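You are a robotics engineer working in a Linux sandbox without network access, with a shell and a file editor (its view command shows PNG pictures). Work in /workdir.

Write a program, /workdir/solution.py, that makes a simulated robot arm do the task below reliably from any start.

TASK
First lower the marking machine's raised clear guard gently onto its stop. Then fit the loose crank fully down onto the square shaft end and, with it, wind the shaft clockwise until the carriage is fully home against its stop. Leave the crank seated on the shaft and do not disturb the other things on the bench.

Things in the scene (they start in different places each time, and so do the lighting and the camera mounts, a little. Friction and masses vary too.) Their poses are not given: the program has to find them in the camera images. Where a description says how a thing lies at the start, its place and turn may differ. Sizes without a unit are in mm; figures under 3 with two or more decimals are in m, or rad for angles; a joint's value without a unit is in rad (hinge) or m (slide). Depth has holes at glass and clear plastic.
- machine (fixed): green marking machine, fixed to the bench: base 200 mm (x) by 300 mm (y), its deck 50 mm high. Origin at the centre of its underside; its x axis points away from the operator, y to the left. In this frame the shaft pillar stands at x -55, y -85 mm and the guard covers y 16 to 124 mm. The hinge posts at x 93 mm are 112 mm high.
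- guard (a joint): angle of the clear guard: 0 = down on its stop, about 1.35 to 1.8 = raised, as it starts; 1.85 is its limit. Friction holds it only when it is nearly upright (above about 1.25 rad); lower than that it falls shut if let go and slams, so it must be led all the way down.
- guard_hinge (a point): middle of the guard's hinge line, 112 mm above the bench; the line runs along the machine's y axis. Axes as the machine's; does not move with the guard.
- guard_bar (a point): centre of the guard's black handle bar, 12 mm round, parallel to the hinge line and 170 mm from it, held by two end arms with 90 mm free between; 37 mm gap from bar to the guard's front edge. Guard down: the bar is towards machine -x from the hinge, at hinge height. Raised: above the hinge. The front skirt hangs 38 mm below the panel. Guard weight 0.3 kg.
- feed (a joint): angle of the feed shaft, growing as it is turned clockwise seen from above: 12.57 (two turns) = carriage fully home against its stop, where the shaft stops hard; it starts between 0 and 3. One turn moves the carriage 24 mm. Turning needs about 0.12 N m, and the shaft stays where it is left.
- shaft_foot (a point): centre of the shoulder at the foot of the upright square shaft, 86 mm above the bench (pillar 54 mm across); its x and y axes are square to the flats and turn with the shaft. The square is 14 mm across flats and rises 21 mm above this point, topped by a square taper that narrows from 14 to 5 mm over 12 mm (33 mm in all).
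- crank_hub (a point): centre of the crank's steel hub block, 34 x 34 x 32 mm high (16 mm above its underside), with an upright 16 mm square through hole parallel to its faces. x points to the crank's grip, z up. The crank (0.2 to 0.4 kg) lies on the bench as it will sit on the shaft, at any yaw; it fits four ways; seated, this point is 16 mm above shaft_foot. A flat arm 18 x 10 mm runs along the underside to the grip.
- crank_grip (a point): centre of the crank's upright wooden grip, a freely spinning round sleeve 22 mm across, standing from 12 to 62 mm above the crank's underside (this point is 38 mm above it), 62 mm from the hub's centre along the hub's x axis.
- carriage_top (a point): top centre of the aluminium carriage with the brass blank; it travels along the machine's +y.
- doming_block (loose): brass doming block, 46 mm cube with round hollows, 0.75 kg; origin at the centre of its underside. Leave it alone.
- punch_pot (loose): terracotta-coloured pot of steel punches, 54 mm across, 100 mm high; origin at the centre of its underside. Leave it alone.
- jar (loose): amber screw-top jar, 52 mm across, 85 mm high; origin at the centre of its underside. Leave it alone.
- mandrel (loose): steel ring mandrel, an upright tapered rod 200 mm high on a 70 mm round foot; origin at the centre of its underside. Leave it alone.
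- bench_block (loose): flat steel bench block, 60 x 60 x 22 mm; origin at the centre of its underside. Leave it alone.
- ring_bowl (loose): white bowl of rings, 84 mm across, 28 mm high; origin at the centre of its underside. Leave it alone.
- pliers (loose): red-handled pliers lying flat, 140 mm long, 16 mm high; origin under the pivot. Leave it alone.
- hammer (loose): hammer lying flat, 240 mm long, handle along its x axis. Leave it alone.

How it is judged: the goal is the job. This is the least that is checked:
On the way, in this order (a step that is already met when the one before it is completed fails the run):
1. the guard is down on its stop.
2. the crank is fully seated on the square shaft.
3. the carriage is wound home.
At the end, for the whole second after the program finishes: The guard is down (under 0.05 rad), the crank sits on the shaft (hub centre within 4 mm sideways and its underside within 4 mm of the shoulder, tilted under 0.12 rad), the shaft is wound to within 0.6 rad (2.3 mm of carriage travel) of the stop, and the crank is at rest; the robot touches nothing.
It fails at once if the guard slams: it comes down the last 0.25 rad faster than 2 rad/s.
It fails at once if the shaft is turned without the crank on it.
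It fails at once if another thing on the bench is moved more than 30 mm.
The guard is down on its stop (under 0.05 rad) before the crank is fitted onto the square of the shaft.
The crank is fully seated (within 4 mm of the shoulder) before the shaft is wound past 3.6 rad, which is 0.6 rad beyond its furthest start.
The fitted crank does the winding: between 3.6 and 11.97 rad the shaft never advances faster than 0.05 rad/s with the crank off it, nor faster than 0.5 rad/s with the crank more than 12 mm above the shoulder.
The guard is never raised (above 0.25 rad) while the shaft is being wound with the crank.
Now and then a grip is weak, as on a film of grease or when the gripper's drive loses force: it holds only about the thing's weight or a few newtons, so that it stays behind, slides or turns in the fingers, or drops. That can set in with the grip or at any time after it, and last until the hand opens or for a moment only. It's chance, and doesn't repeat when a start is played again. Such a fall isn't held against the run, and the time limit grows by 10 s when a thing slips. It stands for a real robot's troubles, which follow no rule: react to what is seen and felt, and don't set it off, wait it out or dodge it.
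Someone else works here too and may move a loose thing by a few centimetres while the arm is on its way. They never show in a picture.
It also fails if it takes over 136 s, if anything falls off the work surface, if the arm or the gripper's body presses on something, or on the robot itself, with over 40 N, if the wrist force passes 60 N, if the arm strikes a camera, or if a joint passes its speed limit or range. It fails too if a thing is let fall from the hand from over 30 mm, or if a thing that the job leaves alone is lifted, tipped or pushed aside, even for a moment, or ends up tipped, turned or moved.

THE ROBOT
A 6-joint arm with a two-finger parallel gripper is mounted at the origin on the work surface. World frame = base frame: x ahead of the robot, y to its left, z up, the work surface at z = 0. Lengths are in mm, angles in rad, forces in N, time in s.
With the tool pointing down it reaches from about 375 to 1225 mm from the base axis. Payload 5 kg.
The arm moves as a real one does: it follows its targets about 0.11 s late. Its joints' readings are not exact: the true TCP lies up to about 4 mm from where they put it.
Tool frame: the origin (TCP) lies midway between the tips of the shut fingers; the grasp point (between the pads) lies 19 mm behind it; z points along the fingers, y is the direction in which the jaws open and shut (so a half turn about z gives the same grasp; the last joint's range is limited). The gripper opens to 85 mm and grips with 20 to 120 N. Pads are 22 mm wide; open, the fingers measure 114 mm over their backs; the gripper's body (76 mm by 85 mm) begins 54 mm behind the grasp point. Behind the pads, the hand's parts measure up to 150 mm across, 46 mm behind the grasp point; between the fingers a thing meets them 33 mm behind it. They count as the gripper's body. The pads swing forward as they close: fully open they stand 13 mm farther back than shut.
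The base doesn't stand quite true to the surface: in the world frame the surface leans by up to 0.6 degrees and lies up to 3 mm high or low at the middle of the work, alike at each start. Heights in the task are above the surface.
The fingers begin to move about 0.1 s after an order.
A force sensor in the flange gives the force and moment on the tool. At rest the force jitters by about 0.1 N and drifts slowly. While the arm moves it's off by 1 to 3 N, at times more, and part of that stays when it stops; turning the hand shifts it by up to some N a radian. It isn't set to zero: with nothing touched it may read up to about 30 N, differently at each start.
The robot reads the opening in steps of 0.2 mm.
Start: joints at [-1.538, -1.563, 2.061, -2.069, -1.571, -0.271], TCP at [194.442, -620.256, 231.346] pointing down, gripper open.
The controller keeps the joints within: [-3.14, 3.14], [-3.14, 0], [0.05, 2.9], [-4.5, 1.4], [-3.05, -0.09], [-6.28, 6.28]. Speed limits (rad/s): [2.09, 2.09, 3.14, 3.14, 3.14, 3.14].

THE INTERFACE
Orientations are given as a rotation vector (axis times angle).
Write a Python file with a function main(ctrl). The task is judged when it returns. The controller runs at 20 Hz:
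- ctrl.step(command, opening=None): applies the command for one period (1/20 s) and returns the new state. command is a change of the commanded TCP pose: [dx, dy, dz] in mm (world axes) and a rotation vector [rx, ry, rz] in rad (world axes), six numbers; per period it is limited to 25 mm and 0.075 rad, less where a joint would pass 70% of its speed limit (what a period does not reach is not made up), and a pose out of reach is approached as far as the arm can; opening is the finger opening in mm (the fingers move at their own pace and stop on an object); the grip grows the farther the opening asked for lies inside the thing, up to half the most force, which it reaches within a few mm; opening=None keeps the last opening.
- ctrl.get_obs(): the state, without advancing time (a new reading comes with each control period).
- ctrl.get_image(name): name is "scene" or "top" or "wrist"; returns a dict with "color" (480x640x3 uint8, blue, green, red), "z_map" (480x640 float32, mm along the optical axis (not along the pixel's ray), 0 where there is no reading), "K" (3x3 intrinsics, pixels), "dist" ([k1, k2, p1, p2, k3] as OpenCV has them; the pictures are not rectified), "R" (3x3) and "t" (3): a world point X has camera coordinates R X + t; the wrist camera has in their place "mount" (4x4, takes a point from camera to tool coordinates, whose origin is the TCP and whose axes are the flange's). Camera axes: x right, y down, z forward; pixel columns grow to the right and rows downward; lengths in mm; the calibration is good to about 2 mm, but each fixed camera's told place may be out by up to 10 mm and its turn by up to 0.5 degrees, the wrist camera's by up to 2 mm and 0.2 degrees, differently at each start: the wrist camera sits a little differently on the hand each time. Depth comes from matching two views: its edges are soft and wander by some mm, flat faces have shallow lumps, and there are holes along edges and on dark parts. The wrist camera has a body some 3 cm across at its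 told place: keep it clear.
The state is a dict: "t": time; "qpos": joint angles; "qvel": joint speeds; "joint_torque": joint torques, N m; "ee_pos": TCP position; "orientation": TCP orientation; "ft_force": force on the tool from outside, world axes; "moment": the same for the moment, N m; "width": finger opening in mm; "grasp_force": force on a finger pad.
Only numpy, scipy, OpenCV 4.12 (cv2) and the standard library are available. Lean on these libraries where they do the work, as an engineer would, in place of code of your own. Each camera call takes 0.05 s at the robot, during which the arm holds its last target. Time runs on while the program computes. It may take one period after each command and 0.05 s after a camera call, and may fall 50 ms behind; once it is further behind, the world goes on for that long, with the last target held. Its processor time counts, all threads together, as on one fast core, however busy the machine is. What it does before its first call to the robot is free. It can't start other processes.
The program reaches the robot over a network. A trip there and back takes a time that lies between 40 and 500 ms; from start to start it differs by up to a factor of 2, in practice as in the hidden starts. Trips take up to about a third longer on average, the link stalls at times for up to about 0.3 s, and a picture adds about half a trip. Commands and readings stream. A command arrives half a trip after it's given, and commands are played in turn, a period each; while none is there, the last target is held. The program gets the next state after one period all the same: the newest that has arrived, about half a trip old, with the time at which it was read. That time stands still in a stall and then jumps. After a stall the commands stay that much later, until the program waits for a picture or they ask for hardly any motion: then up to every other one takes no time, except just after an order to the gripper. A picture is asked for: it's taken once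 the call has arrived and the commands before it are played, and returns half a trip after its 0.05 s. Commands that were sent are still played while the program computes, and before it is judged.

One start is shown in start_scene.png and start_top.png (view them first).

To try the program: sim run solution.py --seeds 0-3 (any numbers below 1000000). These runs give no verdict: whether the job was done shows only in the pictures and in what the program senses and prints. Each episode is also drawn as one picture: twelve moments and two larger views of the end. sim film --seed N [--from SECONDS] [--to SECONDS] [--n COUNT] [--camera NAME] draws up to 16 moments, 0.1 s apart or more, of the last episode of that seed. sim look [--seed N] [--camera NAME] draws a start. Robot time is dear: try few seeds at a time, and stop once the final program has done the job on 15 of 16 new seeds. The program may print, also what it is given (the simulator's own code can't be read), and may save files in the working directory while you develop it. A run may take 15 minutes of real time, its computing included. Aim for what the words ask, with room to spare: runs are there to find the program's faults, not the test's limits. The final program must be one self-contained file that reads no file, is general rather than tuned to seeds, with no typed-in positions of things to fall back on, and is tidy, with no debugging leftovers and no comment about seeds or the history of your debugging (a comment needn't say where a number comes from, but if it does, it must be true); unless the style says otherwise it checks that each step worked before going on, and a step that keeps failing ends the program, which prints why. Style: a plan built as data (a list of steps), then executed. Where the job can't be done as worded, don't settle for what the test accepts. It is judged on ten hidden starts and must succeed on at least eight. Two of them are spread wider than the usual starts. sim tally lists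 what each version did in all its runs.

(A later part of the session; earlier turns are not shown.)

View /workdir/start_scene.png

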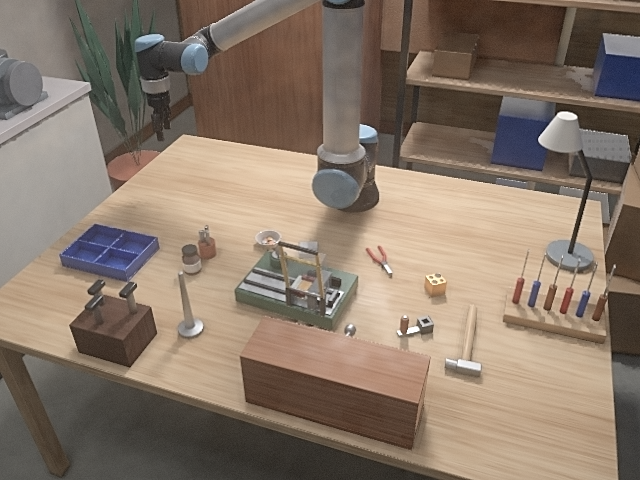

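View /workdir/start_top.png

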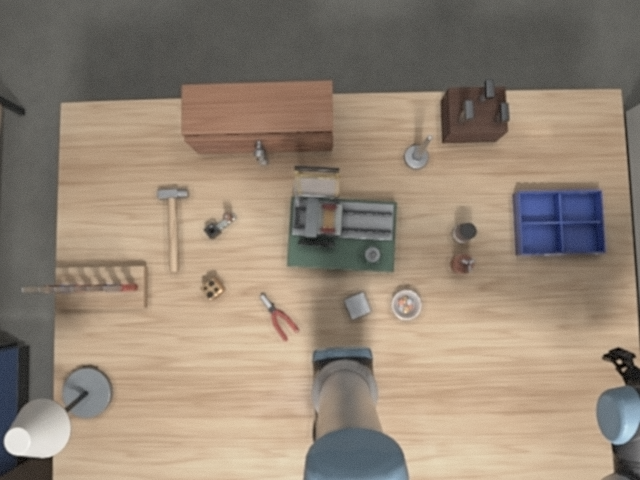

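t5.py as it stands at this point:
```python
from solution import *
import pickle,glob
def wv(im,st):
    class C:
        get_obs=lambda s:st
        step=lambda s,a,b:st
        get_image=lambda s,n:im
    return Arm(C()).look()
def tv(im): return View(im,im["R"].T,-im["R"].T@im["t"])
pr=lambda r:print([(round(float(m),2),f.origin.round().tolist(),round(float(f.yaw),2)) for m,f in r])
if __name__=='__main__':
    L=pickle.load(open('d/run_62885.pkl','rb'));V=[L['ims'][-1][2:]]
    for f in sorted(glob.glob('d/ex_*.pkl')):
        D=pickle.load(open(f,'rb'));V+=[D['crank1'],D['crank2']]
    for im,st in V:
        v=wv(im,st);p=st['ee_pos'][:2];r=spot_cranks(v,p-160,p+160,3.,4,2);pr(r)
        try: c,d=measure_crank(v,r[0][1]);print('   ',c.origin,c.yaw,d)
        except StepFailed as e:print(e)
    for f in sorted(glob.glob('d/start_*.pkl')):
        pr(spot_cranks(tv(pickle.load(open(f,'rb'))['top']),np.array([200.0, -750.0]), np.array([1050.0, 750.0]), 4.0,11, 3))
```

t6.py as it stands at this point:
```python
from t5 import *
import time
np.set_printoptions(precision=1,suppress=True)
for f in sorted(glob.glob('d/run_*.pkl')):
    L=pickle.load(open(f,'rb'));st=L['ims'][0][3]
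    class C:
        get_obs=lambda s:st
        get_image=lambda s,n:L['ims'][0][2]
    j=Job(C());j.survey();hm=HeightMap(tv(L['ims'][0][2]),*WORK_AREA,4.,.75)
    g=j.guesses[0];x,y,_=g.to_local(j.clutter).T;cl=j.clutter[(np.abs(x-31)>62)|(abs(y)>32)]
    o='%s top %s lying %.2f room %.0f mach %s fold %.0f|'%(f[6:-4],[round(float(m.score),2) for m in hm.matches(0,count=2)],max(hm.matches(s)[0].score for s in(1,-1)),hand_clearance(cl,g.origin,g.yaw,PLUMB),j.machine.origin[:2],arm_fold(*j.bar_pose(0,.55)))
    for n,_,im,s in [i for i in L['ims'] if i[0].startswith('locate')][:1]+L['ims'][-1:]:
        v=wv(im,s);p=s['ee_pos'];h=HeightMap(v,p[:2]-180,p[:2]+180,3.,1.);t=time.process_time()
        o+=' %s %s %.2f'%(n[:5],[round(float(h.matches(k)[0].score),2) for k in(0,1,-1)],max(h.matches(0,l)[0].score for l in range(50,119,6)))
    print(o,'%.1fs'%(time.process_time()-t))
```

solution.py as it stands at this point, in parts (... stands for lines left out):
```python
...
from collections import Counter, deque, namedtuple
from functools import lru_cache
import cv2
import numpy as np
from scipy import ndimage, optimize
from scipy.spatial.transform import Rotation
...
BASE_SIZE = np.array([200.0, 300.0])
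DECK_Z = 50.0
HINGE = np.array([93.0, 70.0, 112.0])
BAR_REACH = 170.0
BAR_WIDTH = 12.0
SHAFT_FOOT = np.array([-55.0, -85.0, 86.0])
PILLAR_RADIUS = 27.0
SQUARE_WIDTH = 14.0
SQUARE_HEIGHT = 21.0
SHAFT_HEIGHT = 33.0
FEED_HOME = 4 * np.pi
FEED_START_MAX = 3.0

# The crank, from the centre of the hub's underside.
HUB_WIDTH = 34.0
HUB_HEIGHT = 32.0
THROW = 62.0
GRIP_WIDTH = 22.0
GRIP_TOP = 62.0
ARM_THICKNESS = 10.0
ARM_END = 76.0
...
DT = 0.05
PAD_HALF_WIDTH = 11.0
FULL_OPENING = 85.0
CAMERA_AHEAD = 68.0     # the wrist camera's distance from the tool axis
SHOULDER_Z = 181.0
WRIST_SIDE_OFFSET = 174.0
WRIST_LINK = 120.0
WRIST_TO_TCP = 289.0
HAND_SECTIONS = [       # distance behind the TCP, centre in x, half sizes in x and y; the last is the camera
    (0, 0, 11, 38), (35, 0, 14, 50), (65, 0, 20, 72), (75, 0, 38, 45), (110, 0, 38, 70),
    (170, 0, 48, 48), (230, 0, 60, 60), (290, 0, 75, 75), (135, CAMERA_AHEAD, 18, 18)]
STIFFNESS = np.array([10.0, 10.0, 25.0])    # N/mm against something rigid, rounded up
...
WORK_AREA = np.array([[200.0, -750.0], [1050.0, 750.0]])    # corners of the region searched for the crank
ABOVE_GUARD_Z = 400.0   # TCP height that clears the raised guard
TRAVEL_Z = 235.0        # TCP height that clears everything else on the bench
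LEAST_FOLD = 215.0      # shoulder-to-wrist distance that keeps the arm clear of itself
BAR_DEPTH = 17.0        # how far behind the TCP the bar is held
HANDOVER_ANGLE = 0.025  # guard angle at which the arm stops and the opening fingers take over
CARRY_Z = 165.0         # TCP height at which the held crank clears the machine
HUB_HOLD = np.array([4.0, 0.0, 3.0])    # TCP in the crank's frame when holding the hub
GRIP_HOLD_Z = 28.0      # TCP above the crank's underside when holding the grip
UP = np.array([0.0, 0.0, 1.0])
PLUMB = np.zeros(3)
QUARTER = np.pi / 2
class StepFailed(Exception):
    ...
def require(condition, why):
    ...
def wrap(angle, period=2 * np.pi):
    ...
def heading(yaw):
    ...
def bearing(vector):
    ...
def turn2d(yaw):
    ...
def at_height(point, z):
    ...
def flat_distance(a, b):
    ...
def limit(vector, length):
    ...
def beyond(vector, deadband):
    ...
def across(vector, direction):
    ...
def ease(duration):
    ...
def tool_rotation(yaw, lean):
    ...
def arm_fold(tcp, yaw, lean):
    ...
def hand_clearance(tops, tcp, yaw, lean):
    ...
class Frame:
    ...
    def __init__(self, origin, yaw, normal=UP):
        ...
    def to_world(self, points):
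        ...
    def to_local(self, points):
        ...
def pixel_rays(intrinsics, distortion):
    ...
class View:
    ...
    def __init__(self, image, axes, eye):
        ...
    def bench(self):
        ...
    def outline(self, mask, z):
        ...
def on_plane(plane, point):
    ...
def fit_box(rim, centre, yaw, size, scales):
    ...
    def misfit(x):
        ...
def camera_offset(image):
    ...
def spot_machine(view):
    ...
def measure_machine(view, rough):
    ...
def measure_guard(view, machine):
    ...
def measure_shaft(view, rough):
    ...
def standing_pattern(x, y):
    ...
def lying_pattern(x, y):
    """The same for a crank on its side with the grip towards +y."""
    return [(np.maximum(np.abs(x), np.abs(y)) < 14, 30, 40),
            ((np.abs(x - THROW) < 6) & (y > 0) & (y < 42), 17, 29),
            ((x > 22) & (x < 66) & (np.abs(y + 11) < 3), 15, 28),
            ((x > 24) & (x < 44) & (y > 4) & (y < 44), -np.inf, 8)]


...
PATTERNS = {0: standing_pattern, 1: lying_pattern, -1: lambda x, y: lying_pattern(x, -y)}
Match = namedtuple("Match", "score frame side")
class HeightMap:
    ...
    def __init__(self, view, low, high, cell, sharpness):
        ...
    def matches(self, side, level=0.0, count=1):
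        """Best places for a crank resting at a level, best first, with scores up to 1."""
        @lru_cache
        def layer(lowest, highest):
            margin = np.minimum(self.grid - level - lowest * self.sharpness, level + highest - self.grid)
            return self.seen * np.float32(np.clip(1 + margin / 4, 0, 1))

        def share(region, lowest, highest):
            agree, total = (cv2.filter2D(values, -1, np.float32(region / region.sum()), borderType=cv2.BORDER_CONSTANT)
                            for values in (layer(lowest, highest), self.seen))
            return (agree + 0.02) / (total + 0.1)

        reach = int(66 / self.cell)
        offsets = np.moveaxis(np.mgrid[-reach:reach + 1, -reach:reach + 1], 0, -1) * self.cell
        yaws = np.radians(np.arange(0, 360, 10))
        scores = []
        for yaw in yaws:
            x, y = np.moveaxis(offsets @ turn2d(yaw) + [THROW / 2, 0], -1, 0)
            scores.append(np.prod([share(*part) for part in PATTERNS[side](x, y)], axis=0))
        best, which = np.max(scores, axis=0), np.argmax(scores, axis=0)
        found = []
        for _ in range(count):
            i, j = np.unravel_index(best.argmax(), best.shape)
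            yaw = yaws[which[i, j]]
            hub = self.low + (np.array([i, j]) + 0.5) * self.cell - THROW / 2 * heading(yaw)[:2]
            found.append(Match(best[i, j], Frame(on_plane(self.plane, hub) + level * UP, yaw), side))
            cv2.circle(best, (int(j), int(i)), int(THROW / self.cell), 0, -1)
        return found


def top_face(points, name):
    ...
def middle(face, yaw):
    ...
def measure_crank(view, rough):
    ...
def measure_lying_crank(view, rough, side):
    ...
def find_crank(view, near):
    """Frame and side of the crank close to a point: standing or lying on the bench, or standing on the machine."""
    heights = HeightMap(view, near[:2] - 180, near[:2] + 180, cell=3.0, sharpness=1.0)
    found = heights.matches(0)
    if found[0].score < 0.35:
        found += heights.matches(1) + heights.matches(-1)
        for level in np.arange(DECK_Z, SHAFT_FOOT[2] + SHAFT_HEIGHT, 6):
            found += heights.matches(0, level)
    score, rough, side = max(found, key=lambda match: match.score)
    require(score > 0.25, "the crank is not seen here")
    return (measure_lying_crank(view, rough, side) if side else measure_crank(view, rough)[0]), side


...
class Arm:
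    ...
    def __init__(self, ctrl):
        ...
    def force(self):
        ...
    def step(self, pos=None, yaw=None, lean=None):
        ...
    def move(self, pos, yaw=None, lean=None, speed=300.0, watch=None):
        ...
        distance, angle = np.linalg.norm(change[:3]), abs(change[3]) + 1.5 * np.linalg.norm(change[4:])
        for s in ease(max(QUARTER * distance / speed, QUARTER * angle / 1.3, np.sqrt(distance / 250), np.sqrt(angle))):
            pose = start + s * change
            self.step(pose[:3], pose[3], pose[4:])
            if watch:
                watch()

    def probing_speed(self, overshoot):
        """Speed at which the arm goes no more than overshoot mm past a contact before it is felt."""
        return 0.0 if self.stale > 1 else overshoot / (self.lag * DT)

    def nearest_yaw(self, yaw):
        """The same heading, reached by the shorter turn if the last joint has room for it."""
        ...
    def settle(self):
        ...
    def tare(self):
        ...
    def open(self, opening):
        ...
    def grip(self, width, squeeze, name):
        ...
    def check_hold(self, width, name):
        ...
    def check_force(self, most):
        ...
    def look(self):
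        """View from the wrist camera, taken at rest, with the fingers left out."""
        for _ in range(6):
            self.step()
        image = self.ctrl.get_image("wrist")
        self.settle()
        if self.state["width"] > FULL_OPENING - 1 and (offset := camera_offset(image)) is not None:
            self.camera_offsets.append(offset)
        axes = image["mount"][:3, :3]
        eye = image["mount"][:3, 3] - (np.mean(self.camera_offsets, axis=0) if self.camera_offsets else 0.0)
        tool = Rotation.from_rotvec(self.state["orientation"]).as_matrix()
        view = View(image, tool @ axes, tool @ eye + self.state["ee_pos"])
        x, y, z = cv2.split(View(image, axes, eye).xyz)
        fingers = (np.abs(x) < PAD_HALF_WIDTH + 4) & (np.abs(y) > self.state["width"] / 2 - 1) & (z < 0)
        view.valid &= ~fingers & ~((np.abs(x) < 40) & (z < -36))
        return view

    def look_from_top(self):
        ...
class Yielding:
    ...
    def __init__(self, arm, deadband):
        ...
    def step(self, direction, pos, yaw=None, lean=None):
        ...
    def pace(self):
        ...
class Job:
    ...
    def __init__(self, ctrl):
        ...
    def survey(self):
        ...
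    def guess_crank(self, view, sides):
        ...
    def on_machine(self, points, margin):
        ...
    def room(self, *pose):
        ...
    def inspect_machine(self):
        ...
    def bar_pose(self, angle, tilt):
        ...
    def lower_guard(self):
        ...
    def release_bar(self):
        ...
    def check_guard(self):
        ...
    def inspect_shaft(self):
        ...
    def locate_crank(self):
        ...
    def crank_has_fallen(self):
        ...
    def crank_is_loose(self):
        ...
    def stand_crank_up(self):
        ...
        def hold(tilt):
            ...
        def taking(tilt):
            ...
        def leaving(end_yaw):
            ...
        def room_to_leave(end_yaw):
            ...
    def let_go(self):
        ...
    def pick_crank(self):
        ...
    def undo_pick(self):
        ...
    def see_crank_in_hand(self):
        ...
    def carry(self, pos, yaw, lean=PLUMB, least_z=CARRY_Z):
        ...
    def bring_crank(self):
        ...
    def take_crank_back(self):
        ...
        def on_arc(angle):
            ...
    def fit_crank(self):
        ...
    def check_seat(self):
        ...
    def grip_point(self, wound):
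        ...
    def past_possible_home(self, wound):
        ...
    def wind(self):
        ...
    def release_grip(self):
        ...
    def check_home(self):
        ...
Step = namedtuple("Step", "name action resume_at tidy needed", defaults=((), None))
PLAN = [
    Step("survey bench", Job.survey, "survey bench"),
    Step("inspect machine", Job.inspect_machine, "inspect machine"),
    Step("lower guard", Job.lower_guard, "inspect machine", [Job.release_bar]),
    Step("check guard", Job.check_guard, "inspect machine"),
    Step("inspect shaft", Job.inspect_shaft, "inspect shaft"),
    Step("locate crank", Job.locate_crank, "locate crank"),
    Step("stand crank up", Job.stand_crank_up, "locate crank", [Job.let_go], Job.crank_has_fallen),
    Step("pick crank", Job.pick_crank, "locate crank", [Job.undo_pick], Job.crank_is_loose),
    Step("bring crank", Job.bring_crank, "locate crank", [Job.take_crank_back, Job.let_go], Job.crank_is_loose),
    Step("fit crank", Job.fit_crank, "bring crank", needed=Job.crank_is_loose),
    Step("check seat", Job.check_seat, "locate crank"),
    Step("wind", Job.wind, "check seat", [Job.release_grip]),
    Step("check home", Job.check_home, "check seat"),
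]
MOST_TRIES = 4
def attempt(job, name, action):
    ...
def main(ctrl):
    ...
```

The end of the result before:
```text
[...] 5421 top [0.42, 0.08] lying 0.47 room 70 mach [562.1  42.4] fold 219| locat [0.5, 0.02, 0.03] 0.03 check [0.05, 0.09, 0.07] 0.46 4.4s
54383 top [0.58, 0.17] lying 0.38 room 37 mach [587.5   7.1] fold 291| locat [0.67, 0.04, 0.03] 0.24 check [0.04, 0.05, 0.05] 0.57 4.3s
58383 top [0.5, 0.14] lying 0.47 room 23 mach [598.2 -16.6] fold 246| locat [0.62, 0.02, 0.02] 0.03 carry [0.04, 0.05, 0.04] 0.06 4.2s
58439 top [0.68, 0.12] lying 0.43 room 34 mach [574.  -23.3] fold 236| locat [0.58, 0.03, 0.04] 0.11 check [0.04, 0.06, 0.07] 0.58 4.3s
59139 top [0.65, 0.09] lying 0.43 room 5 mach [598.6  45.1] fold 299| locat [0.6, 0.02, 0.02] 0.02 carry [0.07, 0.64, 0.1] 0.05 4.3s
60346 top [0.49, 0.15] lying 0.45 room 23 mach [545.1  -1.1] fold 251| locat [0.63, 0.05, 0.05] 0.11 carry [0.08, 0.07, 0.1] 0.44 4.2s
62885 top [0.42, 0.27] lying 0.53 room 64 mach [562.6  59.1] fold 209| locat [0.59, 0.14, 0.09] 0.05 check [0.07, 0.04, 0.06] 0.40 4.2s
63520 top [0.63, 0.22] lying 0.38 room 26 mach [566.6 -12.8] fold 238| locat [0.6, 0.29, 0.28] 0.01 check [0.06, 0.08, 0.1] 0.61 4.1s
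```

```bash
cd /workdir; cat > t7.py <<'E'
from t5 import *
np.set_printoptions(precision=0,suppress=True,linewidth=250,threshold=9999)
o=[]
for f in sorted(glob.glob('d/run_*.pkl')):
    L=pickle.load(open(f,'rb'))
    n,_,im,s=[i for i in L['ims'] if i[0].startswith('locate')][0]
    v=wv(im,s);c,_=find_crank(v,s['ee_pos']);p=v.xyz[::2,::2][v.valid[::2,::2]];q=c.to_local(p);x,y,z=q.T
    k=((np.abs(x-31)>55)|(abs(y)>25))&(z>15)&(z<205)
    t=q[k&(z>55)];t=t[np.hypot(t[:,0],t[:,1]).argmin()] if len(t) else 0
    print(f[6:-4],'room %.0f'%hand_clearance(p[k],c.to_world(HUB_HOLD),c.yaw,PLUMB),'nearest tall',t)
    if f[6:-4] in('37700','26611'):
        n,_,im,s=L['ims'][-1];v=wv(im,s);c,side=find_crank(v,s['ee_pos']);q=c.to_local(v.xyz[v.valid])
        g=np.zeros((20,27))
        for i in range(20):
            for j in range(27):
                m=(abs(q[:,0]-(j*4-24))<2)&(abs(q[:,1]*side-(i*4-24))<2);g[i,j]=q[m,2].mean() if m.any() else -1
        print(g.round().astype(int))
E
python3 t7.py
```

```text
19862 room 4 nearest tall [-16. -49. 205.]
24209 room 7 nearest tall [-20. -42. 202.]
24668 room 5 nearest tall [ -8. -56. 203.]
26611 room 1 nearest tall [-14.  56. 203.]
[[ 4  0  0  5  0 -1  0  0 -1  0  0  0  0  7 49 56 23  0  0  0  0  1  0  0  0  0  0]
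 [ 7  8 10  4  3 14  4 13  5 10  3  9  1 35 46 22 81 50  2  4  6  7  6  5  3  3  1]
 [30 21 25 42 41 37 32 47 45 34 44 33 46 44 74 89 69 19 20 22 24 24 23 22 22 22  7]
 [16 26 32 34 34 34 34 34 34 34 41 44 66 53 75 40 32 26 26 26 26 26 26 26 26 26 10]
 [14 23 41 45 45 40 34 41 76 41 29 23 22 22 19 18 16 17 18 21 23 25 25 22 17 11  3]
 [51 23 43 33 33 34 34 41 47 34 21  4  3  2  1  1  0  1  6 17 24 26 24 18  5  0  0]
 [15 24 32 34 34 34 34 34 34 34 19  1  0  1  1  0  0  1  6 21 27 28 27 24  6  1  0]
 [57 26 55 48 42 55 41 34 35 34 18  0  0  0  0  1  0  0  4 18 26 28 28 25 10  1  0]
 [56 25 55 35 34 34 34 34 34 35 19  0  0  0  1  0  0  0  2 16 25 28 28 26 12  1  0]
 [15 24 44 46 34 34 34 34 34 34 20  0  0  0  0  0  0  0  2 14 25 28 28 26 14  0  1]
 [13 22 29 39 30 43 27 24 22 22 12  0  0  0  0  0  1  0  2 14 26 28 28 26 14  1  1]
 [18  6  6  7  5  4  2  2  2  1  0  0  0  0  0  0  0  1  3 18 26 28 28 27 14  1  1]
 [ 0  0  0  0 18 -1 -1  0  1  0  0  0  0  0  0  0  0  0  4 19 26 27 28 27 14  1  1]
 [ 0  0  0  9 20  0  0  0  0  0  0  0  0  0  0  0  0  1  6 19 26 27 28 27 16  0  1]
 [ 0  0 29 22  0  0  0  0  0  0  0  0  0  0  0  0  0  1  6 19 26 27 28 27 17  1  1]
 [ 0  0  0  0  0  0  0  0  0  0  0  0  0  0  0  0  0  1  4 17 25 28 28 27 16  1  1]
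 [ 0  0  0  0  0  0  0  0  0  0  0 -1  0  0  0  0  0  1  3 13 24 27 28 26 14  1  1]
 [ 0  0  0  0  0  0  0  0  0  0  0  0  0  0  0  0  0  1  2 10 19 24 24 19  7  1  1]
 [ 0  0  0  0  0  0  0  0  0  0  0  0  0  0  0  1  0  0  1  4  9 18 16  7  2  1  1]
 [ 0  0  0  0  0  0  0  0  1  1  1  0  0  0  1  1  1  0  0  0  3  5  3  1  0  1  1]]
37700 room 8 nearest tall [ -2.  50. 204.]
[[  7   1   1   1   1   1   2   2   2   1   0   9   0   0  28  61  48   0   0   0   0   0   0   0  47   0   8]
 [  9  24  11  26  13  12  11  10   9  10   7   7   4   4   4  40 126 136   4   5   6   6   5   5  53  24   8]
 [ 14  75  39  41  38  55  30  31  28  26  24  25  22  21  20  20  19  58 118  20  21  20  19  19  19   6  57]
 [ 35  42  31  33  39  40  34  34  34  34  28  27  26  26  26  41  31  26  86  81  27  27  26  26  26  15   0]
 [ 14  23  42  34  34  34  34  40  34  50  29  25  18  14  13  14  14  15  18  56 117  26  25  22  22  13   0]
 [ 13  23  32  34  34  34  34  40  52  40  21   8   1   0   0   0  23   1  46  51 107  71  25  19   4   0   0]
 [ 59  80  31  42  42  48  56  55  46  46  21   9   9   0   9   8  48  23  54  51  65  72  27  24   7   0   0]
 [ 14  24  32  42  42  49  42  48  49  48  26   0   0   0   0   0  47  50  94  63  87  41  27  25   6   0   1]
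 [ 16  26  33  34  35  34  56  47  67  48  16   0   0   0   1   0   0   1   7  21  27  28  27  24   6   0   0]
 [ 36  23  41  39  34  34  34  33  33  33  17   0   0   0   0   0   0   1   9  21  27  28  27  24   6   0   0]
 [  3   7  12  19  21  21  26  21  16  13   7   0   0   0   0   0   0   1  10  23  27  28  27  24   9   0   0]
 [  0   0   1   0   0   0   0   0   0   0   0   0   0   1   0   0   0   1  10  23  27  28  27  24  10   0   0]
 [  0   0   0   0   0  11   0   0   0   0   0   0   0   0   0   0   0   1   9  23  27  28  27  24   8   0   0]
 [  0   0   0   0   0   0   0   0   0   0   0   0   0   0   0   0   0   1   7  21  26  28  27  24   9   0   0]
 [ -1   0   0   0   0   0   0   0   0   0   0   0   0   0   0   0   0   0   6  18  25  27  27  23   7   0   0]
 [  0  -1   0   0   0   0   0   0   0   0   0   0   0   0   0   0   0   0   6  20  25  27  26  21   4   0   0]
 [  0   0   0   0   0   0   0   0   0   0   0   0   0   0   0   0   0   0   7  21  26  27  26  19   2   0   0]
 [ -1   0  -1   0   0   0   0  -1   0   0   0   0   0   0   0   0   0   0   7  18  24  26  26  16   1   0   0]
 [  0  -1   0   0   0   0   0   0   0   0   0   0   0   0   0   0   0   0   2   7  14  21  18   5   1   0   0]
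 [  0   0   0   0   0   0   0   0   0   0   0   0   0   0   0   0   1   0   0   0   4   7   5   0   0   0   0]]
39023 room 2 nearest tall [-34.  62. 185.]
43233 room 2 nearest tall [-25.  52. 203.]
43963 room 2 nearest tall [-29. -50. 203.]
45292 room 2 nearest tall [-50.  14. 197.]
52745 room 6 nearest tall [-10.  57. 194.]
5421 room 2 nearest tall [-20.  61. 204.]
54383 room 8 nearest tall [-17. -63. 205.]
58383 room 1 nearest tall [-47. -25.  74.]
58439 room 6 nearest tall [-17.  49. 204.]
59139 room 0 nearest tall [ -4. -61.  78.]
60346 room 2 nearest tall [-26. -45. 202.]
62885 room 4 nearest tall [-53. -12. 201.]
63520 room 4 nearest tall [-26.  30. 204.]
```

```bash
cd /workdir; python3 - <<'E'
s=open('solution.py').read()
def rep(a,b):
    global s
    assert a in s,a
    s=s.replace(a,b)
rep('''        view.valid &= ~fingers & ~((np.abs(x) < 40) & (z < -36))
''','''        hand = view.valid & (fingers | ((np.abs(x) < 40) & (z < -36)))
        if self.state["grasp_force"] < 1:   # nothing held: drop the smeared depth around the hand too
            hand = cv2.dilate(np.uint8(hand), np.ones((21, 21), np.uint8)) > 0
        view.valid &= ~hand
''')
rep('''    def probing_speed''','''    def back_off(self, distance):
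        self.move(self.pos - distance * self.rotation.apply(UP), speed=120)

    def probing_speed''')
rep("            ((x > 24) & (x < 44) & (y > 4) & (y < 44), -np.inf, 8)]","            ((x > 24) & (x < 44) & (y > 4) & (y < 44), -np.inf, 8),\n            ((x > -10) & (x < 70) & (y > -32) & (y < -23), -np.inf, 8)]")
rep("(np.abs(y + 11) < 3), 15, 28)","(np.abs(y + 11) < 3), 19, 28)")
rep("(y < 42), 17, 29)","(y < 42), 21, 29)")
rep("""        for level in np.arange(DECK_Z, SHAFT_FOOT[2] + SHAFT_HEIGHT, 6):
            found += heights.matches(0, level)
""","")
rep("""    found = heights.matches(0)
    if found[0].score < 0.35:
        found += heights.matches(1) + heights.matches(-1)
""","""    found = []
    for side, level in [(0, 0), (0, SHAFT_FOOT[2]), (1, 0), (-1, 0), *((0, z) for z in MACHINE_LEVELS)]:
        found += heights.matches(side, level)
        if found[-1].score > 0.4:
            break
""")
rep("FEED_HOME =","MACHINE_LEVELS = (DECK_Z, 58, 96, 106, 115)     # a dropped crank may stand on the deck, the bed, the taper or the guard\nFEED_HOME =")
rep("score > 0.25","score > 0.2")
open('solution.py','w').write(s)
E
sed -i "s/in('37700','26611')/in()/" t7.py; sed -i 's/range(50,119,6)/(86,)+MACHINE_LEVELS/' t6.py; python3 t7.py & python3 t6.py > o.txt; wait; cat o.txt
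```

```text
19862 room 100 nearest tall 0
24209 room 43 nearest tall [-120.  -26.   98.]
24668 room 9 nearest tall 0
26611 room 22 nearest tall [-54. -53.  65.]
37700 room 16 nearest tall [-9. 88. 74.]
39023 room 10 nearest tall [-102.  153.   56.]
43233 room 76 nearest tall [-55. 160.  79.]
43963 room 34 nearest tall [  29. -130.  112.]
45292 room 18 nearest tall [-0. 85. 92.]
52745 room 49 nearest tall [-82.   1.  85.]
5421 room 58 nearest tall [ -59. -157.  118.]
54383 room 30 nearest tall [-29. 104.  55.]
58383 room 13 nearest tall [-47. -25.  74.]
58439 room 18 nearest tall [-69.  49.  73.]
59139 room 0 nearest tall [ -4. -61.  78.]
60346 room 20 nearest tall [-43.  69.  81.]
62885 room 20 nearest tall [-101.  -63.   98.]
63520 room 4 nearest tall [-138. -106.   61.]
19862 top [0.46, 0.08] lying 0.29 room 100 mach [589.6 -22.6] fold 277| locat [0.71, 0.02, 0.02] 0.01 carry [0.1, 0.69, 0.21] 0.12 2.6s
24209 top [0.33, 0.12] lying 0.26 room 53 mach [567.8 -18.5] fold 266| locat [0.7, 0.03, 0.05] 0.04 check [0.06, 0.11, 0.09] 0.63 2.8s
24668 top [0.48, 0.11] lying 0.22 room 13 mach [571.7 -16.9] fold 241| locat [0.61, 0.05, 0.05] 0.01 check [0.07, 0.02, 0.03] 0.43 2.7s
26611 top [0.46, 0.17] lying 0.26 room 23 mach [584.5  -6. ] fold 231| locat [0.71, 0.04, 0.04] 0.01 carry [0.04, 0.68, 0.09] 0.02 2.5s
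37700 top [0.65, 0.15] lying 0.35 room 18 mach [559.9  54.3] fold 268| locat [0.71, 0.11, 0.1] 0.05 carry [0.07, 0.11, 0.63] 0.02 2.7s
39023 top [0.52, 0.17] lying 0.29 room 15 mach [583.8 -20.6] fold 290| locat [0.66, 0.01, 0.01] 0.02 check [0.07, 0.04, 0.02] 0.60 2.6s
43233 top [0.57, 0.19] lying 0.29 room 95 mach [579.5  39. ] fold 275| locat [0.71, 0.0, 0.0] 0.01 locat [0.71, 0.0, 0.0] 0.01 2.6s
43963 top [0.66, 0.09] lying 0.28 room 43 mach [582.9  31.5] fold 271| locat [0.74, 0.0, 0.0] 0.09 check [0.04, 0.01, 0.02] 0.63 2.6s
45292 top [0.53, 0.18] lying 0.29 room 14 mach [555.1 -30.9] fold 207| locat [0.62, 0.01, 0.01] 0.01 carry [0.04, 0.01, 0.01] 0.05 2.7s
52745 top [0.55, 0.16] lying 0.30 room 44 mach [579.1  36.6] fold 300| locat [0.63, 0.0, 0.01] 0.03 carry [0.06, 0.07, 0.62] 0.09 2.6s
5421 top [0.42, 0.08] lying 0.34 room 70 mach [562.1  42.4] fold 219| locat [0.52, 0.0, 0.0] 0.03 check [0.05, 0.03, 0.02] 0.53 2.6s
54383 top [0.58, 0.17] lying 0.21 room 37 mach [587.5   7.1] fold 291| locat [0.69, 0.01, 0.01] 0.10 check [0.03, 0.03, 0.04] 0.70 2.7s
58383 top [0.5, 0.14] lying 0.25 room 23 mach [598.2 -16.6] fold 246| locat [0.69, 0.01, 0.01] 0.03 carry [0.04, 0.02, 0.01] 0.06 2.6s
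58439 top [0.68, 0.12] lying 0.27 room 34 mach [574.  -23.3] fold 236| locat [0.63, 0.02, 0.02] 0.10 check [0.05, 0.01, 0.01] 0.71 2.7s
59139 top [0.65, 0.09] lying 0.26 room 5 mach [598.6  45.1] fold 299| locat [0.6, 0.01, 0.01] 0.02 carry [0.07, 0.65, 0.07] 0.06 2.7s
60346 top [0.49, 0.15] lying 0.27 room 23 mach [545.1  -1.1] fold 251| locat [0.64, 0.03, 0.02] 0.09 carry [0.07, 0.05, 0.08] 0.60 2.6s
62885 top [0.42, 0.27] lying 0.39 room 64 mach [562.6  59.1] fold 209| locat [0.68, 0.04, 0.03] 0.05 check [0.07, 0.01, 0.01] 0.47 2.6s
63520 top [0.63, 0.22] lying 0.25 room 26 mach [566.6 -12.8] fold 238| locat [0.72, 0.17, 0.15] 0.01 check [0.06, 0.01, 0.01] 0.71 2.6s
```

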